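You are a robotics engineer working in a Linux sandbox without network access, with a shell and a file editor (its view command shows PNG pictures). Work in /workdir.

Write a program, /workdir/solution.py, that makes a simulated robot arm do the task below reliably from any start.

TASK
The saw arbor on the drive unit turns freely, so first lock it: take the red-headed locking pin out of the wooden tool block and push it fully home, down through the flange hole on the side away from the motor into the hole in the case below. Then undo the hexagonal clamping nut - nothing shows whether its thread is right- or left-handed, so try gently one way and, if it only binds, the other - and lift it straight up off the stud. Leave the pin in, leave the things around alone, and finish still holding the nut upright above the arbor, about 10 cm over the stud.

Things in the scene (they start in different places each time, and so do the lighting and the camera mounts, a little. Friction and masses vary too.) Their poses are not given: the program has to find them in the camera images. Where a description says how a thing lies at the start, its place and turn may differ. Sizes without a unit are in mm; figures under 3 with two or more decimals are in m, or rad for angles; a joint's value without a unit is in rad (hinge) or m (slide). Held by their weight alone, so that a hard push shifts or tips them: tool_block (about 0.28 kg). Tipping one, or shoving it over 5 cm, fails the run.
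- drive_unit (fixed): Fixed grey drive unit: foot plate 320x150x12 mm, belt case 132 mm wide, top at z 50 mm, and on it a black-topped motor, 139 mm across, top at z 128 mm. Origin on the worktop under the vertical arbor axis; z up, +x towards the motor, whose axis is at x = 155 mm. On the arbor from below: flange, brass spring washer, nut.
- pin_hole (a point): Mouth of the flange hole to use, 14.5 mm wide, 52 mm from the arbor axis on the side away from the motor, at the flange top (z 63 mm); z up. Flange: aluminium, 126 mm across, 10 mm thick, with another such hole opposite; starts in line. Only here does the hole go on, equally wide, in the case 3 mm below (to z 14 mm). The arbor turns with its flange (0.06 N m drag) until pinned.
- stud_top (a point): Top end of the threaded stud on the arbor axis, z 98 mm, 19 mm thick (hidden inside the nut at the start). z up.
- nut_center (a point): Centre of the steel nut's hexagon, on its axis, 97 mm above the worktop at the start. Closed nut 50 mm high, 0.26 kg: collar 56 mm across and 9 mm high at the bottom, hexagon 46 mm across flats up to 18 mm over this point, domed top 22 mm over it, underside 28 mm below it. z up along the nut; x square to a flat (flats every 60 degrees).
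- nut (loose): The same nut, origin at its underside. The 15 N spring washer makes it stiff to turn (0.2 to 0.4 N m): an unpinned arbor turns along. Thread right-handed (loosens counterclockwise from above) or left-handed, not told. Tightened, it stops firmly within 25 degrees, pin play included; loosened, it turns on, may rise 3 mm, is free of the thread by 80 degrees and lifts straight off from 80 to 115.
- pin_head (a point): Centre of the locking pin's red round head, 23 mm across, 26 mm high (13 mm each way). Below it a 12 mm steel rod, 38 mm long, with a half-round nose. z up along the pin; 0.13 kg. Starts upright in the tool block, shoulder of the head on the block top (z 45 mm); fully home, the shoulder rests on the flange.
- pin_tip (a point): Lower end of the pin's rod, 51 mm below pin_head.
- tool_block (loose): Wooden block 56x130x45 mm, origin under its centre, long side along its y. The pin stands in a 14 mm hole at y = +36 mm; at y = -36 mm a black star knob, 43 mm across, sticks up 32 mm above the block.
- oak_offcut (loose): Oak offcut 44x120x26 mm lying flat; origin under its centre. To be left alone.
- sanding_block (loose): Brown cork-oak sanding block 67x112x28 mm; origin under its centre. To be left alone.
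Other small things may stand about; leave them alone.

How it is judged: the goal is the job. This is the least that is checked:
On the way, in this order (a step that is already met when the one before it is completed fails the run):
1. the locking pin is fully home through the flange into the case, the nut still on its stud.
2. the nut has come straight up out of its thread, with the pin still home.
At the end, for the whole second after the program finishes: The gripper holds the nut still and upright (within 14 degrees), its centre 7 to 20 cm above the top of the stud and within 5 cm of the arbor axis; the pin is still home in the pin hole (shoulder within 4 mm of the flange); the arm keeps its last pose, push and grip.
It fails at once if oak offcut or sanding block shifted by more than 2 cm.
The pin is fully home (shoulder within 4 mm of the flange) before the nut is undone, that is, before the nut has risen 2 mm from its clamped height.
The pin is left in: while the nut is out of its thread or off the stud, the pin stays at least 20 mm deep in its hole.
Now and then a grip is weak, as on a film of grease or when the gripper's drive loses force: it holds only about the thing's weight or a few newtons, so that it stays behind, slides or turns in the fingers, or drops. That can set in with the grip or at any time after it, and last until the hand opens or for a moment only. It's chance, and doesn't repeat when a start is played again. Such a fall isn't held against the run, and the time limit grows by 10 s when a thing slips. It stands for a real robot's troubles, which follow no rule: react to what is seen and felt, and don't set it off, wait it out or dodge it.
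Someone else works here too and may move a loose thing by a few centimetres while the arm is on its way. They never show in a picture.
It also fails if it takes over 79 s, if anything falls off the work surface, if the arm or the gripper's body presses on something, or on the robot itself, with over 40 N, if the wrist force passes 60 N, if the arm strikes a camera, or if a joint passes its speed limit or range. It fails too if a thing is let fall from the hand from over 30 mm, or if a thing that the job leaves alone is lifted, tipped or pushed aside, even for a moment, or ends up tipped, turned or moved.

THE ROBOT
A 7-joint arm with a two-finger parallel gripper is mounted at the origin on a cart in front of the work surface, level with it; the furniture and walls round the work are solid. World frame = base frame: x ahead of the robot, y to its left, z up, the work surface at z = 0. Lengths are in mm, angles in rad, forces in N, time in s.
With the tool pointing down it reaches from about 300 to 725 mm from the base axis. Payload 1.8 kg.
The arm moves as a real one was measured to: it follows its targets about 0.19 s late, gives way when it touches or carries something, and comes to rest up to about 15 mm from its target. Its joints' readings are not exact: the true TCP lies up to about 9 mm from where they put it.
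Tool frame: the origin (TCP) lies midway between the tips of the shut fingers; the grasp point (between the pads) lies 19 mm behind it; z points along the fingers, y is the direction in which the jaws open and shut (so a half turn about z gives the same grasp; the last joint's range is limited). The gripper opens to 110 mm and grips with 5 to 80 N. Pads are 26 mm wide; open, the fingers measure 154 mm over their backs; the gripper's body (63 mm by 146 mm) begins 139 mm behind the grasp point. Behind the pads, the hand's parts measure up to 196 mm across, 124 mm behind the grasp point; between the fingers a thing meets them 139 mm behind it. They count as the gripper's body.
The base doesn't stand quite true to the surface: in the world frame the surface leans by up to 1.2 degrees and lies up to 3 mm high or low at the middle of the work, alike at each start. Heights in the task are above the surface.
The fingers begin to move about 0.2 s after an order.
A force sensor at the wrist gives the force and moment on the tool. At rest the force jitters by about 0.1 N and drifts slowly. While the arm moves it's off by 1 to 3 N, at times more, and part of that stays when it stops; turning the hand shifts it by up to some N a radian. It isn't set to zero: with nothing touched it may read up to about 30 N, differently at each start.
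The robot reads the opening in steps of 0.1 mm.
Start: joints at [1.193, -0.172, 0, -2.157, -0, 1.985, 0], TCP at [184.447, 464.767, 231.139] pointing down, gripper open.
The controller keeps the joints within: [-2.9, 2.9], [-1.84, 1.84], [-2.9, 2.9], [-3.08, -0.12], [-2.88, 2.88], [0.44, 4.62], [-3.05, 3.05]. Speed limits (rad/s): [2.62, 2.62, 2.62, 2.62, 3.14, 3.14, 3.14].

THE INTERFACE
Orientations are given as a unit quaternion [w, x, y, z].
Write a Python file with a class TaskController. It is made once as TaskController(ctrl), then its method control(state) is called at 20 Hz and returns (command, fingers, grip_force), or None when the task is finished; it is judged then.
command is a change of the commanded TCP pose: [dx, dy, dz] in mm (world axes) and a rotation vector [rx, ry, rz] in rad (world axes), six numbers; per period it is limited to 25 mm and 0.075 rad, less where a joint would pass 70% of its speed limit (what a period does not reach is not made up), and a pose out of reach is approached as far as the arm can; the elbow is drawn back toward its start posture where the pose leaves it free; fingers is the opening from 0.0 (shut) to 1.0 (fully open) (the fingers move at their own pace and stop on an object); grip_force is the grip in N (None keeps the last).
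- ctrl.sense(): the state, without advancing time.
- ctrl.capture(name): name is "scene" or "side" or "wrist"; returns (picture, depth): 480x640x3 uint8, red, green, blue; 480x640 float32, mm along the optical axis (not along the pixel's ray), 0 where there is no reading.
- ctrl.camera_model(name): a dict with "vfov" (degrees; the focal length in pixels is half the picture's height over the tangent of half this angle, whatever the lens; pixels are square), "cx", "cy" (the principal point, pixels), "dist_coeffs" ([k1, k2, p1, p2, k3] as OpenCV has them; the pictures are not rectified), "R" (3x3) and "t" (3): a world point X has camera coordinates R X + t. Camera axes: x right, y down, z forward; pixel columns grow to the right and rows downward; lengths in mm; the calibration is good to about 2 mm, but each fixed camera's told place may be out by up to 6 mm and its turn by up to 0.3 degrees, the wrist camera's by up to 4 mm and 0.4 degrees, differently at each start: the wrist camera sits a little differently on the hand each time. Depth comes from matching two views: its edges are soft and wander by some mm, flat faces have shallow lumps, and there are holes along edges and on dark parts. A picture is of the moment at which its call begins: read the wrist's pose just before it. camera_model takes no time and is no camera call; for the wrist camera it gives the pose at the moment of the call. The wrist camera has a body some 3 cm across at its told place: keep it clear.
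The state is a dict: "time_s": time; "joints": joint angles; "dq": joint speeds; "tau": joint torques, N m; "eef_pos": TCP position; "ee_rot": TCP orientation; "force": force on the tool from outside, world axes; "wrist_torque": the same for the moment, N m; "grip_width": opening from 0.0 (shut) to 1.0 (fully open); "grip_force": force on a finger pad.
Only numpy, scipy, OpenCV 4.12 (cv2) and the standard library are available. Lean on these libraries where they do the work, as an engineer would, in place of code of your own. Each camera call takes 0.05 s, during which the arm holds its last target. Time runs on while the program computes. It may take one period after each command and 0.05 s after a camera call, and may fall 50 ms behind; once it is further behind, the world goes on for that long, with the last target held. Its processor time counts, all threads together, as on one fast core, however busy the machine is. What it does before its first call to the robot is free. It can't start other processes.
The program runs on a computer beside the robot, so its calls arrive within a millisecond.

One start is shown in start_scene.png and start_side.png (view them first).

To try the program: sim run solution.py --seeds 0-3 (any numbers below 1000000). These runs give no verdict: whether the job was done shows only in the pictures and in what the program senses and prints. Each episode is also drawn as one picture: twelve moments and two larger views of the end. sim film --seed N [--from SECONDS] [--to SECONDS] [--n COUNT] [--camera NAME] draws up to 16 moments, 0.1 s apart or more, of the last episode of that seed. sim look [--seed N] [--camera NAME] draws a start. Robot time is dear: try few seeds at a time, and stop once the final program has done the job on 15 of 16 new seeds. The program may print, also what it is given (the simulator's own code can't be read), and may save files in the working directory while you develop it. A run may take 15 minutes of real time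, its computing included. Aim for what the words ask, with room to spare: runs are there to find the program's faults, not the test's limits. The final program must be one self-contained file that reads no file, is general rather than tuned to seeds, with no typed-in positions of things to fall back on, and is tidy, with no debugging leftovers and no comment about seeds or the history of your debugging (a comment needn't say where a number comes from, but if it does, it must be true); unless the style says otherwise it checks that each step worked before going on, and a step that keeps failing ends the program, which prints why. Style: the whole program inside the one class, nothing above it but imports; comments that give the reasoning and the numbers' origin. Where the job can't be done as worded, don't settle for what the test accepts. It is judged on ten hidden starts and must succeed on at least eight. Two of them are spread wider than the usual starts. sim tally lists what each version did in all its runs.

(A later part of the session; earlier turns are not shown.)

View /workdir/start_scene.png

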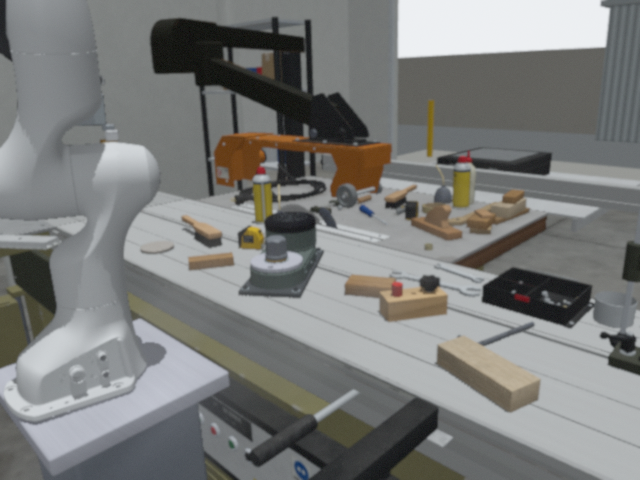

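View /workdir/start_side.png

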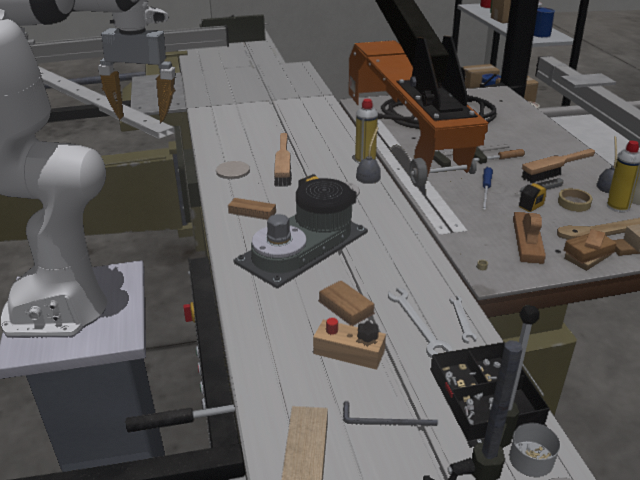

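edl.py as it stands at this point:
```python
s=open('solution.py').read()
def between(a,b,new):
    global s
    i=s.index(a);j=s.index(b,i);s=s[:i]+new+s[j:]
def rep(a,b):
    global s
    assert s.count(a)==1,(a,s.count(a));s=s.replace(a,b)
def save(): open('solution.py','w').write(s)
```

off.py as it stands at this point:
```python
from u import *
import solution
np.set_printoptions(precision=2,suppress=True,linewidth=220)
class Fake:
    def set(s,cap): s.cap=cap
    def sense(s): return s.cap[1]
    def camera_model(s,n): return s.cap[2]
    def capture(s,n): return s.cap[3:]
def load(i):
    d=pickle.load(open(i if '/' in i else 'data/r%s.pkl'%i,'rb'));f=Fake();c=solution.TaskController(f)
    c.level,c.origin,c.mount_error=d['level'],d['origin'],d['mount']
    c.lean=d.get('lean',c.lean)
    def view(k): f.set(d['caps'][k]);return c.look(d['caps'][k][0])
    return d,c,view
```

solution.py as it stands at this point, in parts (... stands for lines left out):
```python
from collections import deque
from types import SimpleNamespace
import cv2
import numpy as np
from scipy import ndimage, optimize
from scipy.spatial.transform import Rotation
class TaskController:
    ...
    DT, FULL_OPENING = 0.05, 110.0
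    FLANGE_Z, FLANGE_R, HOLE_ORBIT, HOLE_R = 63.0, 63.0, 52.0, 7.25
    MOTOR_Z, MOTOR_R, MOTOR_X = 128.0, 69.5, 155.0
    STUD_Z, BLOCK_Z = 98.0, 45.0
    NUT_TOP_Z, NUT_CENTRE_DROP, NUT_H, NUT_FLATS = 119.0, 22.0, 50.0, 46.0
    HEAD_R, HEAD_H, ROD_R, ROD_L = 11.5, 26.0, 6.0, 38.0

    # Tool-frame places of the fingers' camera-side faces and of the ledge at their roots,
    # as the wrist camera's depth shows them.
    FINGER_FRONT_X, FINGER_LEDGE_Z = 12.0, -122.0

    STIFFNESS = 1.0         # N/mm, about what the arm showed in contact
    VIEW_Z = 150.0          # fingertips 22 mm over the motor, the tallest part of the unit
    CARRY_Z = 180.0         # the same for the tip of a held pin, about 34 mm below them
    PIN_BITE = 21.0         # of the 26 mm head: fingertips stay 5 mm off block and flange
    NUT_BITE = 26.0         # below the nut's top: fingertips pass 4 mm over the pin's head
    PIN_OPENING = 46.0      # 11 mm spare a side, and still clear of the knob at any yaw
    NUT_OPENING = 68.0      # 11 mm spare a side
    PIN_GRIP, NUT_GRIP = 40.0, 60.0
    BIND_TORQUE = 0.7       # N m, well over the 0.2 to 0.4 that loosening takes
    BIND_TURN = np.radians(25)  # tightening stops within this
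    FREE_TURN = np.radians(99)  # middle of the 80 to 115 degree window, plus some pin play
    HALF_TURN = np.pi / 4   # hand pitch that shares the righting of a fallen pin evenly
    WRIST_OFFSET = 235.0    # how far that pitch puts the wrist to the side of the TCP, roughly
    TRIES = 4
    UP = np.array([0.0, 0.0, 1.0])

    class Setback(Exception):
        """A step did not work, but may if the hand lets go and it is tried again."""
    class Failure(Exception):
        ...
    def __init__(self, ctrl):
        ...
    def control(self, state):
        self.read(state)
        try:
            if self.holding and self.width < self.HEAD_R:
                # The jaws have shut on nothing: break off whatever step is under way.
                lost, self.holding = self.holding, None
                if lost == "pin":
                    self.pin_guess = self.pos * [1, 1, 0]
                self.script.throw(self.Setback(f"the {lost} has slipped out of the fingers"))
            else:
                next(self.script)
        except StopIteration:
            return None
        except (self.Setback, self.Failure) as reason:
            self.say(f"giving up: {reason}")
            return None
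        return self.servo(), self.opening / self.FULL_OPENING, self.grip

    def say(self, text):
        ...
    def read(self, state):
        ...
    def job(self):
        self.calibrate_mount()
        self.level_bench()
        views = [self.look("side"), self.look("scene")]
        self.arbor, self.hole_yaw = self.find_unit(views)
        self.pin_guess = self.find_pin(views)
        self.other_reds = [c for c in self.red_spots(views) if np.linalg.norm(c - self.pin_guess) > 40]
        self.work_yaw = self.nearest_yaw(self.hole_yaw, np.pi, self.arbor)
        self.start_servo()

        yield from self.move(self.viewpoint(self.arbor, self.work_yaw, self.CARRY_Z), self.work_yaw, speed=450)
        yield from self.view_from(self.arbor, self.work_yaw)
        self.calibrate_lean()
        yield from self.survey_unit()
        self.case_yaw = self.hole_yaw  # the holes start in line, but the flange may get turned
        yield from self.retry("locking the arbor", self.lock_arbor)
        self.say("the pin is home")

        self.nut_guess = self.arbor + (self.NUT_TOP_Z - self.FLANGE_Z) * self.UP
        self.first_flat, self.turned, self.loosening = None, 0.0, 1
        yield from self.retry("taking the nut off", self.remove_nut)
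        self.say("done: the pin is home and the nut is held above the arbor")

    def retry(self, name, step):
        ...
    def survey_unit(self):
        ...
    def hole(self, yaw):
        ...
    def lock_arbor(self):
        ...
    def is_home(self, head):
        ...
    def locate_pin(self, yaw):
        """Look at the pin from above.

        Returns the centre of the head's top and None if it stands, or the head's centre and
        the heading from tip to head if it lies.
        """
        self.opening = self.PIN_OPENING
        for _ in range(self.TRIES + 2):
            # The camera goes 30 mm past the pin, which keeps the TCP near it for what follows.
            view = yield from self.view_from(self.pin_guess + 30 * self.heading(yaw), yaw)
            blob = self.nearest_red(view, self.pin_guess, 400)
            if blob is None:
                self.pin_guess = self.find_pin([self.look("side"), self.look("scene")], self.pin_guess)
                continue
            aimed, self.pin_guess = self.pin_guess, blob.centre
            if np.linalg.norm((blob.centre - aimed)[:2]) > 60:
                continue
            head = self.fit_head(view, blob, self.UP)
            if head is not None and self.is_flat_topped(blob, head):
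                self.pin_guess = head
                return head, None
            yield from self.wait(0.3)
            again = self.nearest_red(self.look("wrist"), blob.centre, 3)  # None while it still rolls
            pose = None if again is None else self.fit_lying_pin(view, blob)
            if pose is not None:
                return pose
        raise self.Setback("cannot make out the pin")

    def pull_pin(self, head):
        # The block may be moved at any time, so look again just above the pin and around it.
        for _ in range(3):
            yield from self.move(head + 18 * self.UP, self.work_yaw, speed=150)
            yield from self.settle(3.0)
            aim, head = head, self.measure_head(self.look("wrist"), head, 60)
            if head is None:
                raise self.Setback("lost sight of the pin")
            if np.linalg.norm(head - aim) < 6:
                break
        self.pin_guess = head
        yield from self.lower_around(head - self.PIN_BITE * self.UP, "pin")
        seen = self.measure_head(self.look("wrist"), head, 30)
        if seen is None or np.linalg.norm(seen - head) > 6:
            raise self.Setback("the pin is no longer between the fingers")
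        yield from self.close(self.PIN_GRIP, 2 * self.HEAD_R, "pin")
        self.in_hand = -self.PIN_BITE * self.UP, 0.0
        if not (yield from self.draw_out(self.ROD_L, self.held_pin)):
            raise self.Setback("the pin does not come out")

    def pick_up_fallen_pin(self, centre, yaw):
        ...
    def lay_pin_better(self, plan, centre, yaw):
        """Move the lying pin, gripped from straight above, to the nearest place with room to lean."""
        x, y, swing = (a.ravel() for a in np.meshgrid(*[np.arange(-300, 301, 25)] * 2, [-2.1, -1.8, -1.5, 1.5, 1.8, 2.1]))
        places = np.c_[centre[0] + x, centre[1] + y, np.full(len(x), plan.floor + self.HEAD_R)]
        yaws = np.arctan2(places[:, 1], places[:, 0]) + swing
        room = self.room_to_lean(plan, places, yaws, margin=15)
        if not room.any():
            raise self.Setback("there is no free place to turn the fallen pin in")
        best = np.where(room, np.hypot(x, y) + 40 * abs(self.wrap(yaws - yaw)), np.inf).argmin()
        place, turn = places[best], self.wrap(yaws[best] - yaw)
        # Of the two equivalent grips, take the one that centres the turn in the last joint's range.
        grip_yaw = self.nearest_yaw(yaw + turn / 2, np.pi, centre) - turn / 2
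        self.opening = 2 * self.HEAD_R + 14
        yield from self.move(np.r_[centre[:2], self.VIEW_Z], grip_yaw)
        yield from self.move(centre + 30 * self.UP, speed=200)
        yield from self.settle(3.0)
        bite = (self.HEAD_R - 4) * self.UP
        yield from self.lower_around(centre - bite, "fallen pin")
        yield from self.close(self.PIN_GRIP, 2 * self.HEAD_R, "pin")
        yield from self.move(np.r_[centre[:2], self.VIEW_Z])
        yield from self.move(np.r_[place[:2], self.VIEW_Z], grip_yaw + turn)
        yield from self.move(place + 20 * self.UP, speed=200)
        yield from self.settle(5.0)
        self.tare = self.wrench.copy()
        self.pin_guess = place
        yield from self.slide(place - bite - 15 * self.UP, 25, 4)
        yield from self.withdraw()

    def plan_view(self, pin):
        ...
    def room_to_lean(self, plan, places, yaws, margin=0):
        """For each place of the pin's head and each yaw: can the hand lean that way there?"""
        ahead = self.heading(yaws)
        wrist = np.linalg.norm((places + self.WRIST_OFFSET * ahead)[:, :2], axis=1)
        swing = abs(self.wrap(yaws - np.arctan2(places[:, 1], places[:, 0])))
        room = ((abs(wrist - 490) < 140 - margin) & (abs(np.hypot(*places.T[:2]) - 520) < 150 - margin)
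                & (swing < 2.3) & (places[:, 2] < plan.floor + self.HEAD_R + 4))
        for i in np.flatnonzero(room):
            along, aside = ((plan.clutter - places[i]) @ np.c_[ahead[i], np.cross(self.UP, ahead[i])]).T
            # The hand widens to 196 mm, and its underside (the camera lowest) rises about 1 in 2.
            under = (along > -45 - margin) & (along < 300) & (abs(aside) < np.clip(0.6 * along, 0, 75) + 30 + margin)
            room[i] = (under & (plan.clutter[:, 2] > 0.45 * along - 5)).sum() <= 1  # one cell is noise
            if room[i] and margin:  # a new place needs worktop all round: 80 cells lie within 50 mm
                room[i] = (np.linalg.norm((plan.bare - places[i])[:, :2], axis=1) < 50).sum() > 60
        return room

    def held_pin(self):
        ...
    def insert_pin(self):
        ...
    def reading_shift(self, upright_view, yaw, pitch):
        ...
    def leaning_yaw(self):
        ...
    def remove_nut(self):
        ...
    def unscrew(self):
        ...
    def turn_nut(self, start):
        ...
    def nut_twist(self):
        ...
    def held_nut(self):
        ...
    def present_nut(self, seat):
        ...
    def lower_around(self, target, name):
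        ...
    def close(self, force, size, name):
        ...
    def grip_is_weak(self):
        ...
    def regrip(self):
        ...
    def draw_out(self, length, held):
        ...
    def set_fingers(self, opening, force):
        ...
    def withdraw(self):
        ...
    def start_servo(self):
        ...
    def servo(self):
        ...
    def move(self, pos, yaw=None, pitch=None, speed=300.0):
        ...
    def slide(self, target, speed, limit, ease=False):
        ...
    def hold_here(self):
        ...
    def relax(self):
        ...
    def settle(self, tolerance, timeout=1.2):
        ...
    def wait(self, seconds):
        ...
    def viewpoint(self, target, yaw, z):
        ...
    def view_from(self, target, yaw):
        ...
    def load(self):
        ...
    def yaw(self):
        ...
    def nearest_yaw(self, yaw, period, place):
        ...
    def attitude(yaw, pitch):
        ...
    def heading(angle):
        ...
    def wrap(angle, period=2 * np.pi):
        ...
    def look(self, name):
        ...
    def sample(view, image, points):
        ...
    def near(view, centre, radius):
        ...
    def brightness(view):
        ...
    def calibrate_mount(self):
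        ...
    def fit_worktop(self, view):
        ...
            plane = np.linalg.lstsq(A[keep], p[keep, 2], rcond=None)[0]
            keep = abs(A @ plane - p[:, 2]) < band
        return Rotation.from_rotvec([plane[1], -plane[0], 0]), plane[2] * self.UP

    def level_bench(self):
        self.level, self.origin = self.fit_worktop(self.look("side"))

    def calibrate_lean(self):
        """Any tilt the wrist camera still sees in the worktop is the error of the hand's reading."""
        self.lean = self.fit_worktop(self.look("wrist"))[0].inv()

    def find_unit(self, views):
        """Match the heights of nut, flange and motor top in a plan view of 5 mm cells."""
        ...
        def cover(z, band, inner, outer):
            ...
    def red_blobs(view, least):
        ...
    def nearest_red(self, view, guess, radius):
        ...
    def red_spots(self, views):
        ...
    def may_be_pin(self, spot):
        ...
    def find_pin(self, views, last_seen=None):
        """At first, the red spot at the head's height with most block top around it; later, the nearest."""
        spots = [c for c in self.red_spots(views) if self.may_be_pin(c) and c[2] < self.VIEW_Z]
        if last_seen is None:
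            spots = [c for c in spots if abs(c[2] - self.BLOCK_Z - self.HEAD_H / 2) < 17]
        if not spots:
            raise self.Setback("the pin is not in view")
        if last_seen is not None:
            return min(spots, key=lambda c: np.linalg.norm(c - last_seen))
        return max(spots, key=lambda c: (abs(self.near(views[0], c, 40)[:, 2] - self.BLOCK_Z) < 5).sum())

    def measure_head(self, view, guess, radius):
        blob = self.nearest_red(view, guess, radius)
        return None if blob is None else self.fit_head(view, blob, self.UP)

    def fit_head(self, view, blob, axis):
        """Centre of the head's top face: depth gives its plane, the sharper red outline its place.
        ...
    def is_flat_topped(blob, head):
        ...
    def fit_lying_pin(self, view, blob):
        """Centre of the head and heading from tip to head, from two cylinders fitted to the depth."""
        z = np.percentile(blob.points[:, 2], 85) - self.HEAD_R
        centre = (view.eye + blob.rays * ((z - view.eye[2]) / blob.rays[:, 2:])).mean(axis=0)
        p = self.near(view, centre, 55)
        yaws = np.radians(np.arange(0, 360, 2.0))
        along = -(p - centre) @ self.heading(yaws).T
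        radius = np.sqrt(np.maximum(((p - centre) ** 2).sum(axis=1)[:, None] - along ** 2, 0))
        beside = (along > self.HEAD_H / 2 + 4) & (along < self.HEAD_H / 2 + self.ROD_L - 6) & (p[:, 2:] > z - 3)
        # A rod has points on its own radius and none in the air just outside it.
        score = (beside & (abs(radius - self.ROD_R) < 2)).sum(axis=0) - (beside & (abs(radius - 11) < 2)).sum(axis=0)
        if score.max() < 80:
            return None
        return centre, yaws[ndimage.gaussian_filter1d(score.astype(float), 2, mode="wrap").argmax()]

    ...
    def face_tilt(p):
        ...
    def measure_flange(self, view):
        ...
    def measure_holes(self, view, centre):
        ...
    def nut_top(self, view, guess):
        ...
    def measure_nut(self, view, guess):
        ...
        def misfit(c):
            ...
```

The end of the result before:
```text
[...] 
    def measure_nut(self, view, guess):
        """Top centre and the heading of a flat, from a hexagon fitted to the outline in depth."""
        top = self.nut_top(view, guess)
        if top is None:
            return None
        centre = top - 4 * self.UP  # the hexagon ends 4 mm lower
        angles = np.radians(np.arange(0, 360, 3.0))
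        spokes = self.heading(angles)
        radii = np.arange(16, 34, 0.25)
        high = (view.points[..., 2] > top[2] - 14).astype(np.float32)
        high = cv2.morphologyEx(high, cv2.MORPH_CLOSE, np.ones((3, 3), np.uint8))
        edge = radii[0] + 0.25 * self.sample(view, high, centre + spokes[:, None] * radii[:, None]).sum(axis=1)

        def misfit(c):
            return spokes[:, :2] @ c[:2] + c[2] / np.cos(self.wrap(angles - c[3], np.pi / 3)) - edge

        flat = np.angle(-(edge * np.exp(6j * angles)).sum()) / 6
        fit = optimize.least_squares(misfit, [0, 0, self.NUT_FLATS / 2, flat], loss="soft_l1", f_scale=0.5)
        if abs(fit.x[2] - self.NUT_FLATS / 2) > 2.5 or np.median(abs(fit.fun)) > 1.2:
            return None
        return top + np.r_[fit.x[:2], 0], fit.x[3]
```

```bash
cd /workdir; cat > ed6.py <<'E'
from edl import *
import edl,re
edl.s=edl.s.replace('HALF_TURN = np.pi / 4   #','LEAN = np.pi / 4        #').replace('HALF_TURN','LEAN')
edl.s=re.sub(r'self\.lean\b','self.tilt_fix',edl.s).replace('calibrate_lean','calibrate_tilt')
rep("# the same for the tip of a held pin, about 34 mm below them","# a held pin's tip hangs 43 mm below the fingertips: still over the motor")
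rep('''        self.pin_guess = self.find_pin(views)
''','''        pin = self.find_pin(views)
        self.pin_guess = self.arbor if pin is None else pin  # if hidden, search from above the unit
''')
rep('''                self.pin_guess = self.find_pin([self.look("side"), self.look("scene")], self.pin_guess)
                continue
''','''                spot = self.find_pin([self.look("side"), self.look("scene")], self.pin_guess)
                if spot is None:
                    raise self.Setback("no camera sees the pin")
                self.pin_guess = spot
                continue
''')
between('        if not spots:\n','    def measure_head','''            return max(spots, key=lambda c: (abs(self.near(views[0], c, 40)[:, 2] - self.BLOCK_Z) < 5).sum(),
                       default=None)
        return min(spots, key=lambda c: np.linalg.norm(c - last_seen), default=None)

''')
rep('''            if np.linalg.norm((blob.centre - aimed)[:2]) > 60:
''','''            if np.linalg.norm((blob.centre - aimed)[:2]) > 60:  # too slanted a view to measure from
''')
rep('''            if np.linalg.norm(head - aim) < 6:
                break
''','''            if np.linalg.norm(head - aim) < 6:
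                break
            self.say("the pin has been moved: aiming again")
''')
rep('''        x, y, swing = (a.ravel() for a in np.meshgrid(*[np.arange(-300, 301, 25)] * 2, [-2.1, -1.8, -1.5, 1.5, 1.8, 2.1]))
''','''        # Leaning roughly across the arm's reach keeps the wrist about as far out as the pin.
        steps, swings = np.arange(-300, 301, 25), [-2.1, -1.8, -1.5, 1.5, 1.8, 2.1]
        x, y, swing = (a.ravel() for a in np.meshgrid(steps, steps, swings))
''')
rep('''        bite = (self.HEAD_R - 4) * self.UP
''','''        bite = (self.HEAD_R - 4) * self.UP  # fingertips 4 mm off whatever it lies on
''')
rep('''        yield from self.slide(place - bite - 15 * self.UP, 25, 4)
''','''        yield from self.slide(place - bite - 15 * self.UP, 25, 4)  # until it touches
''')
rep('''        room = ((abs(wrist''','''        # Wrist and TCP both well inside the arm's reach, the last joint well inside its range.
        room = ((abs(wrist''')
rep("from two cylinders fitted to the depth.","by searching round it for the rod.")
rep('''        if score.max() < 80:
''','''        if score.max() < 80:  # rods in plain view scored 300 and more
''')
rep('''        self.say(f"giving up''','''        self.say(f"giving up''')
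save()
E
python3 ed6.py; sed -i 's/lean=s.lean/lean=s.tilt_fix/' devtail.py; sed -i "s/c.lean=d.get('lean',c.lean)/c.tilt_fix=d['lean']/" off.py; sed -n 292,670p solution.py
```

```text
    def room_to_lean(self, plan, places, yaws, margin=0):
        """For each place of the pin's head and each yaw: can the hand lean that way there?"""
        ahead = self.heading(yaws)
        wrist = np.linalg.norm((places + self.WRIST_OFFSET * ahead)[:, :2], axis=1)
        swing = abs(self.wrap(yaws - np.arctan2(places[:, 1], places[:, 0])))
        # Wrist and TCP both well inside the arm's reach, the last joint well inside its range.
        room = ((abs(wrist - 490) < 140 - margin) & (abs(np.hypot(*places.T[:2]) - 520) < 150 - margin)
                & (swing < 2.3) & (places[:, 2] < plan.floor + self.HEAD_R + 4))
        for i in np.flatnonzero(room):
            along, aside = ((plan.clutter - places[i]) @ np.c_[ahead[i], np.cross(self.UP, ahead[i])]).T
            # The hand widens to 196 mm, and its underside (the camera lowest) rises about 1 in 2.
            under = (along > -45 - margin) & (along < 300) & (abs(aside) < np.clip(0.6 * along, 0, 75) + 30 + margin)
            room[i] = (under & (plan.clutter[:, 2] > 0.45 * along - 5)).sum() <= 1  # one cell is noise
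            if room[i] and margin:  # a new place needs worktop all round: 80 cells lie within 50 mm
                room[i] = (np.linalg.norm((plan.bare - places[i])[:, :2], axis=1) < 50).sum() > 60
        return room

    def held_pin(self):
        """Top centre and tilt of the pin's head in the tool frame; the last known if unclear."""
        view = self.look("wrist")
        blob = self.nearest_red(view, view.pos, 40)
        if blob is not None:
            tilt = self.face_tilt(view.rot.inv().apply(blob.points - view.pos))
            top = self.fit_head(view, blob, view.rot.apply([np.sin(tilt), 0, -np.cos(tilt)]))
            if top is not None:
                self.in_hand = view.rot.inv().apply(top - view.pos) * [1, 0, 1], tilt  # the jaws centre it in y
        return self.in_hand

    def insert_pin(self):
        yield from self.move(np.r_[self.ref_pos[:2], self.CARRY_Z])
        yield from self.move(self.viewpoint(self.arbor, self.work_yaw, self.CARRY_Z), self.work_yaw)
        for _ in range(self.TRIES):
            view = yield from self.survey_unit()
            self.pin_guess = self.hole(self.hole_yaw) + self.HEAD_H * self.UP
            top, tilt = self.held_pin()
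            pitch = -tilt if abs(tilt) > 0.07 else 0.0  # less than 4 degrees is depth noise
            yaw = self.work_yaw if pitch > -0.4 else self.leaning_yaw()
            to_hand = self.HEAD_H * self.UP - self.attitude(yaw, pitch).apply(top)
            if pitch < -0.4:
                to_hand += yield from self.reading_shift(view, yaw, pitch)
            mouth, home = self.hole(self.hole_yaw) + to_hand, self.hole(self.case_yaw) + to_hand
            yield from self.move(mouth + (self.ROD_L + 35) * self.UP, yaw, pitch)
            self.tare = self.wrench.copy()
            # One unbroken descent, so that the joints' friction has settled before the nose
            # meets the hole.  Once the nose is in, the hole guides it, and it can steer a
            # flange that has been turned back over the hole in the case.
            if (yield from self.slide(mouth + (self.ROD_L - 4) * self.UP, 28, 10)):
                if np.linalg.norm(mouth - home) > 2:
                    yield from self.slide(mouth + (self.ROD_L - 10) * self.UP, 15, 10)
                    yield from self.move(home + (self.ROD_L - 10) * self.UP, speed=15)
                self.soft[:2] = True
                yield from self.slide(home - 4 * self.UP, 28, 8)
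            yield from self.relax()
            head = self.pos + self.rot.apply(self.held_pin()[0])
            if head[2] - self.pin_guess[2] < 10:  # a nose stopped by the case leaves it 25 mm high
                yield from self.withdraw()
                return
            self.say("the pin does not go in: lifting it to look again")
            yield from self.slide(self.pos + 30 * self.UP, 40, 20)
            self.soft[:] = False
        raise self.Failure("the pin keeps missing its hole")

    def reading_shift(self, upright_view, yaw, pitch):
        """How far the unit seems to move when the hand leans: the joint readings' error changes by some mm."""
        guess = self.arbor + (self.NUT_TOP_Z - self.FLANGE_Z) * self.UP
        back = self.hole(self.hole_yaw) - 45 * self.heading(yaw)  # from here the fingers do not hide the nut
        yield from self.move(np.r_[back[:2], self.VIEW_Z], yaw, pitch)
        yield from self.settle(5.0)
        before, after = self.nut_top(upright_view, guess), self.nut_top(self.look("wrist"), guess)
        return np.zeros(3) if before is None or after is None else after - before

    def leaning_yaw(self):
        """A yaw for leaning back from the nut that keeps the wrist well away from the base."""
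        yaws = self.nearest_yaw(self.hole_yaw, 2 * np.pi, self.arbor) + np.linspace(-1, 1, 9)
        wrist = self.hole(self.hole_yaw) - self.WRIST_OFFSET * self.heading(yaws)
        return yaws[abs(np.linalg.norm(wrist[:, :2], axis=1) - 420).argmin()]

    # ------------------------------------------------------------------ the nut

    def remove_nut(self):
        self.opening = self.NUT_OPENING
        view = yield from self.view_from(self.nut_guess, self.work_yaw)
        nut = self.measure_nut(view, self.nut_guess)
        if nut is None:
            raise self.Setback("cannot make out the nut")
        top, flat = nut
        # The flats give the nut's turn exactly but only modulo 60 degrees; the hand's last
        # record of it says which multiple.
        if self.first_flat is None:
            self.first_flat = flat
        self.turned += self.wrap(flat - self.first_flat - self.turned, np.pi / 3)

        yield from self.move(top + 18 * self.UP, self.nearest_yaw(flat + np.pi / 2, np.pi / 3, top), speed=150)
        yield from self.settle(3.0)
        yield from self.lower_around(top - self.NUT_BITE * self.UP, "nut")
        yield from self.close(self.NUT_GRIP, self.NUT_FLATS, "nut")
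        self.in_hand = -self.NUT_BITE * self.UP, 0.0
        yield from self.unscrew()
        seat, on_stud = self.pos, self.STUD_Z - (self.NUT_TOP_Z - self.NUT_H)
        if not (yield from self.draw_out(on_stud, self.held_nut)):
            self.turned -= self.loosening * np.pi / 3  # it must have lagged the hand by a flat
            raise self.Setback("the nut is still in its thread")
        yield from self.present_nut(seat)

    def unscrew(self):
        """Turn one way until the nut is free or binds, and if it binds, the other way."""
        start = self.ref_yaw - self.turned  # the hand's yaw for an unturned nut
        self.soft[:] = True
        if not (yield from self.turn_nut(start)):
            if self.loosening * self.turned > 2 * self.BIND_TURN:
                raise self.Setback("the nut sticks part way round")
            self.say(f"the nut binds at {np.degrees(self.turned):.0f} degrees")
            self.loosening = -self.loosening
            if not (yield from self.turn_nut(start)):
                raise self.Setback("the nut binds both ways")
        self.turned = self.loosening * self.FREE_TURN
        yield from self.move(self.ref_pos, start + self.turned)
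        twist = self.nut_twist()
        if abs(twist) > 0.12:  # 7 degrees; a nut that had not slipped read up to 4
            self.say(f"the nut has turned {np.degrees(twist):.0f} degrees in the fingers: making up for it")
            yield from self.move(self.ref_pos, self.ref_yaw - twist)
            yield from self.wait(0.3)
        self.say(f"the nut is undone: its thread is {'right' if self.loosening > 0 else 'left'}-handed")

    def turn_nut(self, start):
        """Turn the supposed loosening way as far as the free window.  Returns False if the nut binds.

        The torque reading drifts as the hand turns (about 0.06 N m in 5 degrees was seen),
        while binding adds some 0.5 N m in as much, so the torque must be both high and steep.
        """
        way, gripped, regrips, record = self.loosening, self.width, 0, []
        goal = way * self.turned
        while way * self.turned < self.FREE_TURN - 0.03:
            rate = 0.3 if way * self.turned < self.BIND_TURN else 0.8  # gently while it may bind
            goal = min(goal + rate * self.DT, self.FREE_TURN + 0.05)
            self.ref_yaw = start + way * goal
            yield
            self.turned += self.wrap(self.yaw() - start - self.turned)
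            torque = -way * self.load()[1, 2]
            record.append((way * self.turned, torque))
            lowest = min(t for angle, t in record if angle > way * self.turned - np.radians(5))
            if torque > self.BIND_TORQUE and torque - lowest > 0.3:
                self.ref_yaw = start + self.turned
                return False
            if self.grip_is_weak() and regrips < 2:  # a weak grip would turn on round a bound nut
                self.ref_yaw, goal, regrips = start + self.turned, way * self.turned, regrips + 1
                yield from self.regrip()
            elif self.grip_is_weak() or self.width > gripped + 3:  # its corners prise the jaws apart
                raise self.Setback("the nut turns in the fingers")
            if len(record) * self.DT > 10:  # twice what the longest turn takes
                raise self.Setback("the hand does not get round")
        return True

    def nut_twist(self):
        """How far the nut has turned in the jaws, from the corners that show between the pads."""
        top, _ = self.held_nut()
        view = self.look("wrist")
        x, y, z = (view.rot.inv().apply(self.near(view, view.pos, 45) - view.pos) - top).T
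        beyond = np.hypot(x, y) - self.NUT_FLATS / 2
        corner = (abs(y) < 17) & (z > 2) & (z < 25) & (beyond > 0) & (beyond < 6)
        if corner.sum() < 100:
            return 0.0
        return -np.angle((beyond * np.exp(6j * np.arctan2(y, x)))[corner].sum()) / 6  # tool z points down

    def held_nut(self):
        """Top centre and tilt of the nut in the tool frame; the last known if unclear."""
        view = self.look("wrist")
        p = view.rot.inv().apply(self.near(view, view.pos, 45) - view.pos)
        p = p[(abs(p[:, 1]) < 10) & (p[:, 2] > -50) & (p[:, 2] < 5)]  # between the pads
        if len(p) > 300:
            tilt = self.face_tilt(p)
            height = p @ [np.sin(tilt), 0, -np.cos(tilt)]
            self.in_hand = p[height > np.percentile(height, 90) - 2].mean(axis=0) * [1, 0, 1], tilt
        return self.in_hand

    def present_nut(self, seat):
        """Raise the nut's centre to 11 cm over the stud and check that it is firmly held and upright."""
        rise = self.STUD_Z - self.FLANGE_Z + 110 + self.NUT_CENTRE_DROP - self.NUT_BITE
        yield from self.move(np.r_[seat[:2], self.arbor[2] + rise], speed=130)
        yield from self.settle(4.0)
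        top, tilt = self.held_nut()
        if abs(tilt) > 0.1:  # under half the 14 degrees allowed
            yield from self.move(self.ref_pos, pitch=-tilt)
            yield from self.settle(4.0)
        if self.grip_is_weak() or self.width < self.NUT_FLATS - 8 or -top[2] < 10:
            above = seat + self.NUT_BITE * self.UP - self.attitude(self.ref_yaw, self.ref_pitch).apply(top)
            yield from self.move(above + 45 * self.UP, speed=130)
            self.tare = self.wrench.copy()
            yield from self.slide(above, 35, 6, ease=True)
            raise self.Setback("the nut was barely held, so it went back on the stud")
        head = self.measure_head(self.look("wrist"), self.pin_guess, 30)  # None if the hand hides it
        if head is not None and head[2] - self.pin_guess[2] > 4:
            raise self.Failure("the pin has come up out of its hole")

    # ------------------------------------------------------------------ gripping

    def lower_around(self, target, name):
        """Lower the open fingers around a thing."""
        self.tare = self.wrench.copy()
        if not (yield from self.slide(target, 45, 6, ease=True)):
            raise self.Setback(f"the fingers met something on the way down to the {name}")
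        yield from self.settle(1.5, 0.8)

    def close(self, force, size, name):
        self.tare = self.wrench.copy()
        yield from self.set_fingers(0.0, force)
        if not -8.0 < self.width - size < 2.0:  # the pads were seen to give by 2.5 to 5.5 mm
            raise self.Setback(f"the jaws closed to {self.width:.0f} mm, which is not the {name}")
        self.holding = name

    def grip_is_weak(self):
        """A sound grip reads what was ordered; the weak ones that were seen read about half."""
        return self.state["grip_force"] < 0.7 * self.grip

    def regrip(self):
        """Open a little and close again on a thing that still rests in its seat."""
        self.say(f"the grip on the {self.holding} feels weak: gripping again")
        yield from self.set_fingers(self.width + 10, self.grip)
        yield from self.set_fingers(0.0, self.grip)

    def draw_out(self, length, held):
        """Pull the gripped thing straight up out of a seat that guides it over this length.

        The grip is checked before, and again just before the thing leaves its seat, while it
        can still be set back.  Returns False if 20 N does not bring it up.
        """
        if self.grip_is_weak():
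            yield from self.regrip()
        self.hold_here()
        self.soft[:] = False
        seat, (before, _) = self.pos.copy(), held()
        self.tare = self.wrench.copy()
        if not (yield from self.slide(seat + (length - 4) * self.UP, 35, 20)):
            return False
        if abs(held()[0][2] - before[2]) > 6 or self.grip_is_weak():
            yield from self.slide(seat, 30, 5)
            raise self.Setback(f"the {self.holding} slips in the fingers")
        return (yield from self.slide(self.ref_pos + 18 * self.UP, 50, 20))

    def set_fingers(self, opening, force):
        self.opening, self.grip = opening, force
        yield from self.wait(0.35)  # they start 0.2 s late
        for _ in range(25):
            before = self.width
            yield
            if abs(self.width - before) < 0.15:
                return

    def withdraw(self):
        """Stop pushing, let go and rise to viewing height."""
        self.holding = None
        if self.soft.any():
            yield from self.relax()
        if self.opening == 0:
            yield from self.set_fingers(self.width + 22, self.grip)
        self.soft[:] = False
        if self.ref_pos[2] < self.VIEW_Z:
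            yield from self.move(np.r_[self.ref_pos[:2], self.VIEW_Z], speed=150)

    # ------------------------------------------------------------------ motion

    def start_servo(self):
        self.read(self.ctrl.sense())
        self.ref_pos, self.ref_yaw, self.ref_pitch = self.pos.copy(), self.yaw(), 0.0
        self.sent_pos, self.sent_rot = self.pos.copy(), self.rot
        self.past = deque([(self.pos, self.rot)] * 5, maxlen=5)  # 0.2 s, the arm's lag
        self.trim = np.zeros(6)
        self.soft = np.zeros(3, bool)
        self.tare = self.wrench.copy()

    def servo(self):
        """The command that makes the measured pose follow the reference.

        Joint friction leaves the arm some mm and a degree off target, so the error against
        the reference of one lag ago is integrated into a trim (less so at speed, where the
        error is mostly lag).  On the axes marked soft a contact sets the position: there the
        trim gives way to any force beyond the sensor's 2 N or so of error.
        """
        ref_rot = self.attitude(self.ref_yaw, self.ref_pitch)
        self.past.append((self.ref_pos.copy(), ref_rot))
        due_pos, due_rot = self.past[0]
        lead = np.linalg.norm(self.ref_pos - due_pos) + 100 * (ref_rot * due_rot.inv()).magnitude()
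        limit = np.repeat([4.0, 0.025], 3)
        error = np.r_[due_pos - self.pos, (due_rot * self.rot.inv()).as_rotvec()]
        error = np.clip(error, -limit, limit) / (1 + (lead / 16) ** 2)
        force = self.load()[0]
        error[:3] = np.where(self.soft, 0.5 * (force - np.clip(force, -2, 2)) / self.STIFFNESS, error[:3])
        if self.soft.all():
            error[5] = 0  # no winding up against a nut that binds
        self.trim = np.clip(self.trim + 3.5 * self.DT * error, -6 * limit, 6 * limit)
        offset = self.trim + 0.3 * error

        move = self.ref_pos + offset[:3] - self.sent_pos
        turn = (Rotation.from_rotvec(offset[3:]) * ref_rot * self.sent_rot.inv()).as_rotvec()
        move *= 24 / max(np.linalg.norm(move), 24)  # just inside the per-period limits
        turn *= 0.07 / max(np.linalg.norm(turn), 0.07)
        self.sent_pos = self.sent_pos + move
        self.sent_rot = Rotation.from_rotvec(turn) * self.sent_rot
        return np.r_[self.level.apply(move), self.level.apply(turn)]

    def move(self, pos, yaw=None, pitch=None, speed=300.0):
        """Move in a straight line, easing in and out; speed is the peak."""
        start = np.r_[self.ref_pos, self.ref_yaw, self.ref_pitch]
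        span = np.r_[pos, start[3] if yaw is None else yaw, start[4] if pitch is None else pitch] - start
        if np.linalg.norm(span * [1, 1, 1, 100, 100]) < 0.1:
            return
        seconds = 1.5 * max(np.linalg.norm(span[:3]) / speed, np.linalg.norm(span[3:]) / 1.2, 0.25)
        for u in np.linspace(0, 1, int(np.ceil(seconds / self.DT)) + 1)[1:]:
            ref = start + u * u * (3 - 2 * u) * span
            self.ref_pos, self.ref_yaw, self.ref_pitch = ref[:3], ref[3], ref[4]
            yield

    def slide(self, target, speed, limit, ease=False):
        """Go up or down to the target at a steady speed, or slowing toward it if eased.

        Returns False, having backed off, if a force over the limit opposes the motion.
        """
        way = np.sign(target[2] - self.ref_pos[2])
        while (rest := np.linalg.norm(target - self.ref_pos)) > 1e-6:
            step = self.DT * (min(speed, 8 + 3 * rest) if ease else speed)
            self.ref_pos = self.ref_pos + np.clip(target - self.ref_pos, -step, step)
            yield
            if -way * self.load()[0, 2] > limit:
                yield from self.relax()
                return False
        return True

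    def hold_here(self):
        """Make the present position the reference without changing the command."""
        self.trim[:3] = self.sent_pos - self.pos
        self.ref_pos = self.pos.copy()
        self.past.extend([(self.pos, self.past[-1][1])] * 5)

    def relax(self):
        """Stay where the hand is and take the spring force out of the contact."""
        self.hold_here()
        self.trim[:3] += self.load()[0] / self.STIFFNESS
        yield from self.wait(0.3)

    def settle(self, tolerance, timeout=1.2):
        for _ in range(round(timeout / self.DT)):
            before = self.pos
            yield
            if np.linalg.norm(self.pos - self.ref_pos) < tolerance and np.linalg.norm(self.pos - before) < 0.3:
                return

    def wait(self, seconds):
        for _ in range(round(seconds / self.DT)):
            yield

    def viewpoint(self, target, yaw, z):
        """The TCP position that puts the wrist camera straight above the target."""
        return np.r_[(target - self.attitude(yaw, 0).apply(self.eye_in_hand))[:2], z]

    def view_from(self, target, yaw):
        yield from self.move(self.viewpoint(target, yaw, self.VIEW_Z), yaw, 0.0)
        yield from self.settle(5.0)
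        return self.look("wrist")

    def load(self):
        return self.wrench - self.tare

    def yaw(self):
        x = self.rot.apply([1, 0, 0])
        return np.arctan2(x[1], x[0])

    def nearest_yaw(self, yaw, period, place):
        """Of the equivalent yaws, the one with the last joint nearest the middle of its range."""
        outward = np.arctan2(place[1], place[0])
        return outward + self.wrap(yaw - outward, period)

    @staticmethod
    def attitude(yaw, pitch):
        return Rotation.from_euler("xyz", [np.pi, pitch, yaw])

    @staticmethod
    def heading(angle):
        return np.stack([np.cos(angle), np.sin(angle), np.zeros_like(angle)], axis=-1)
```

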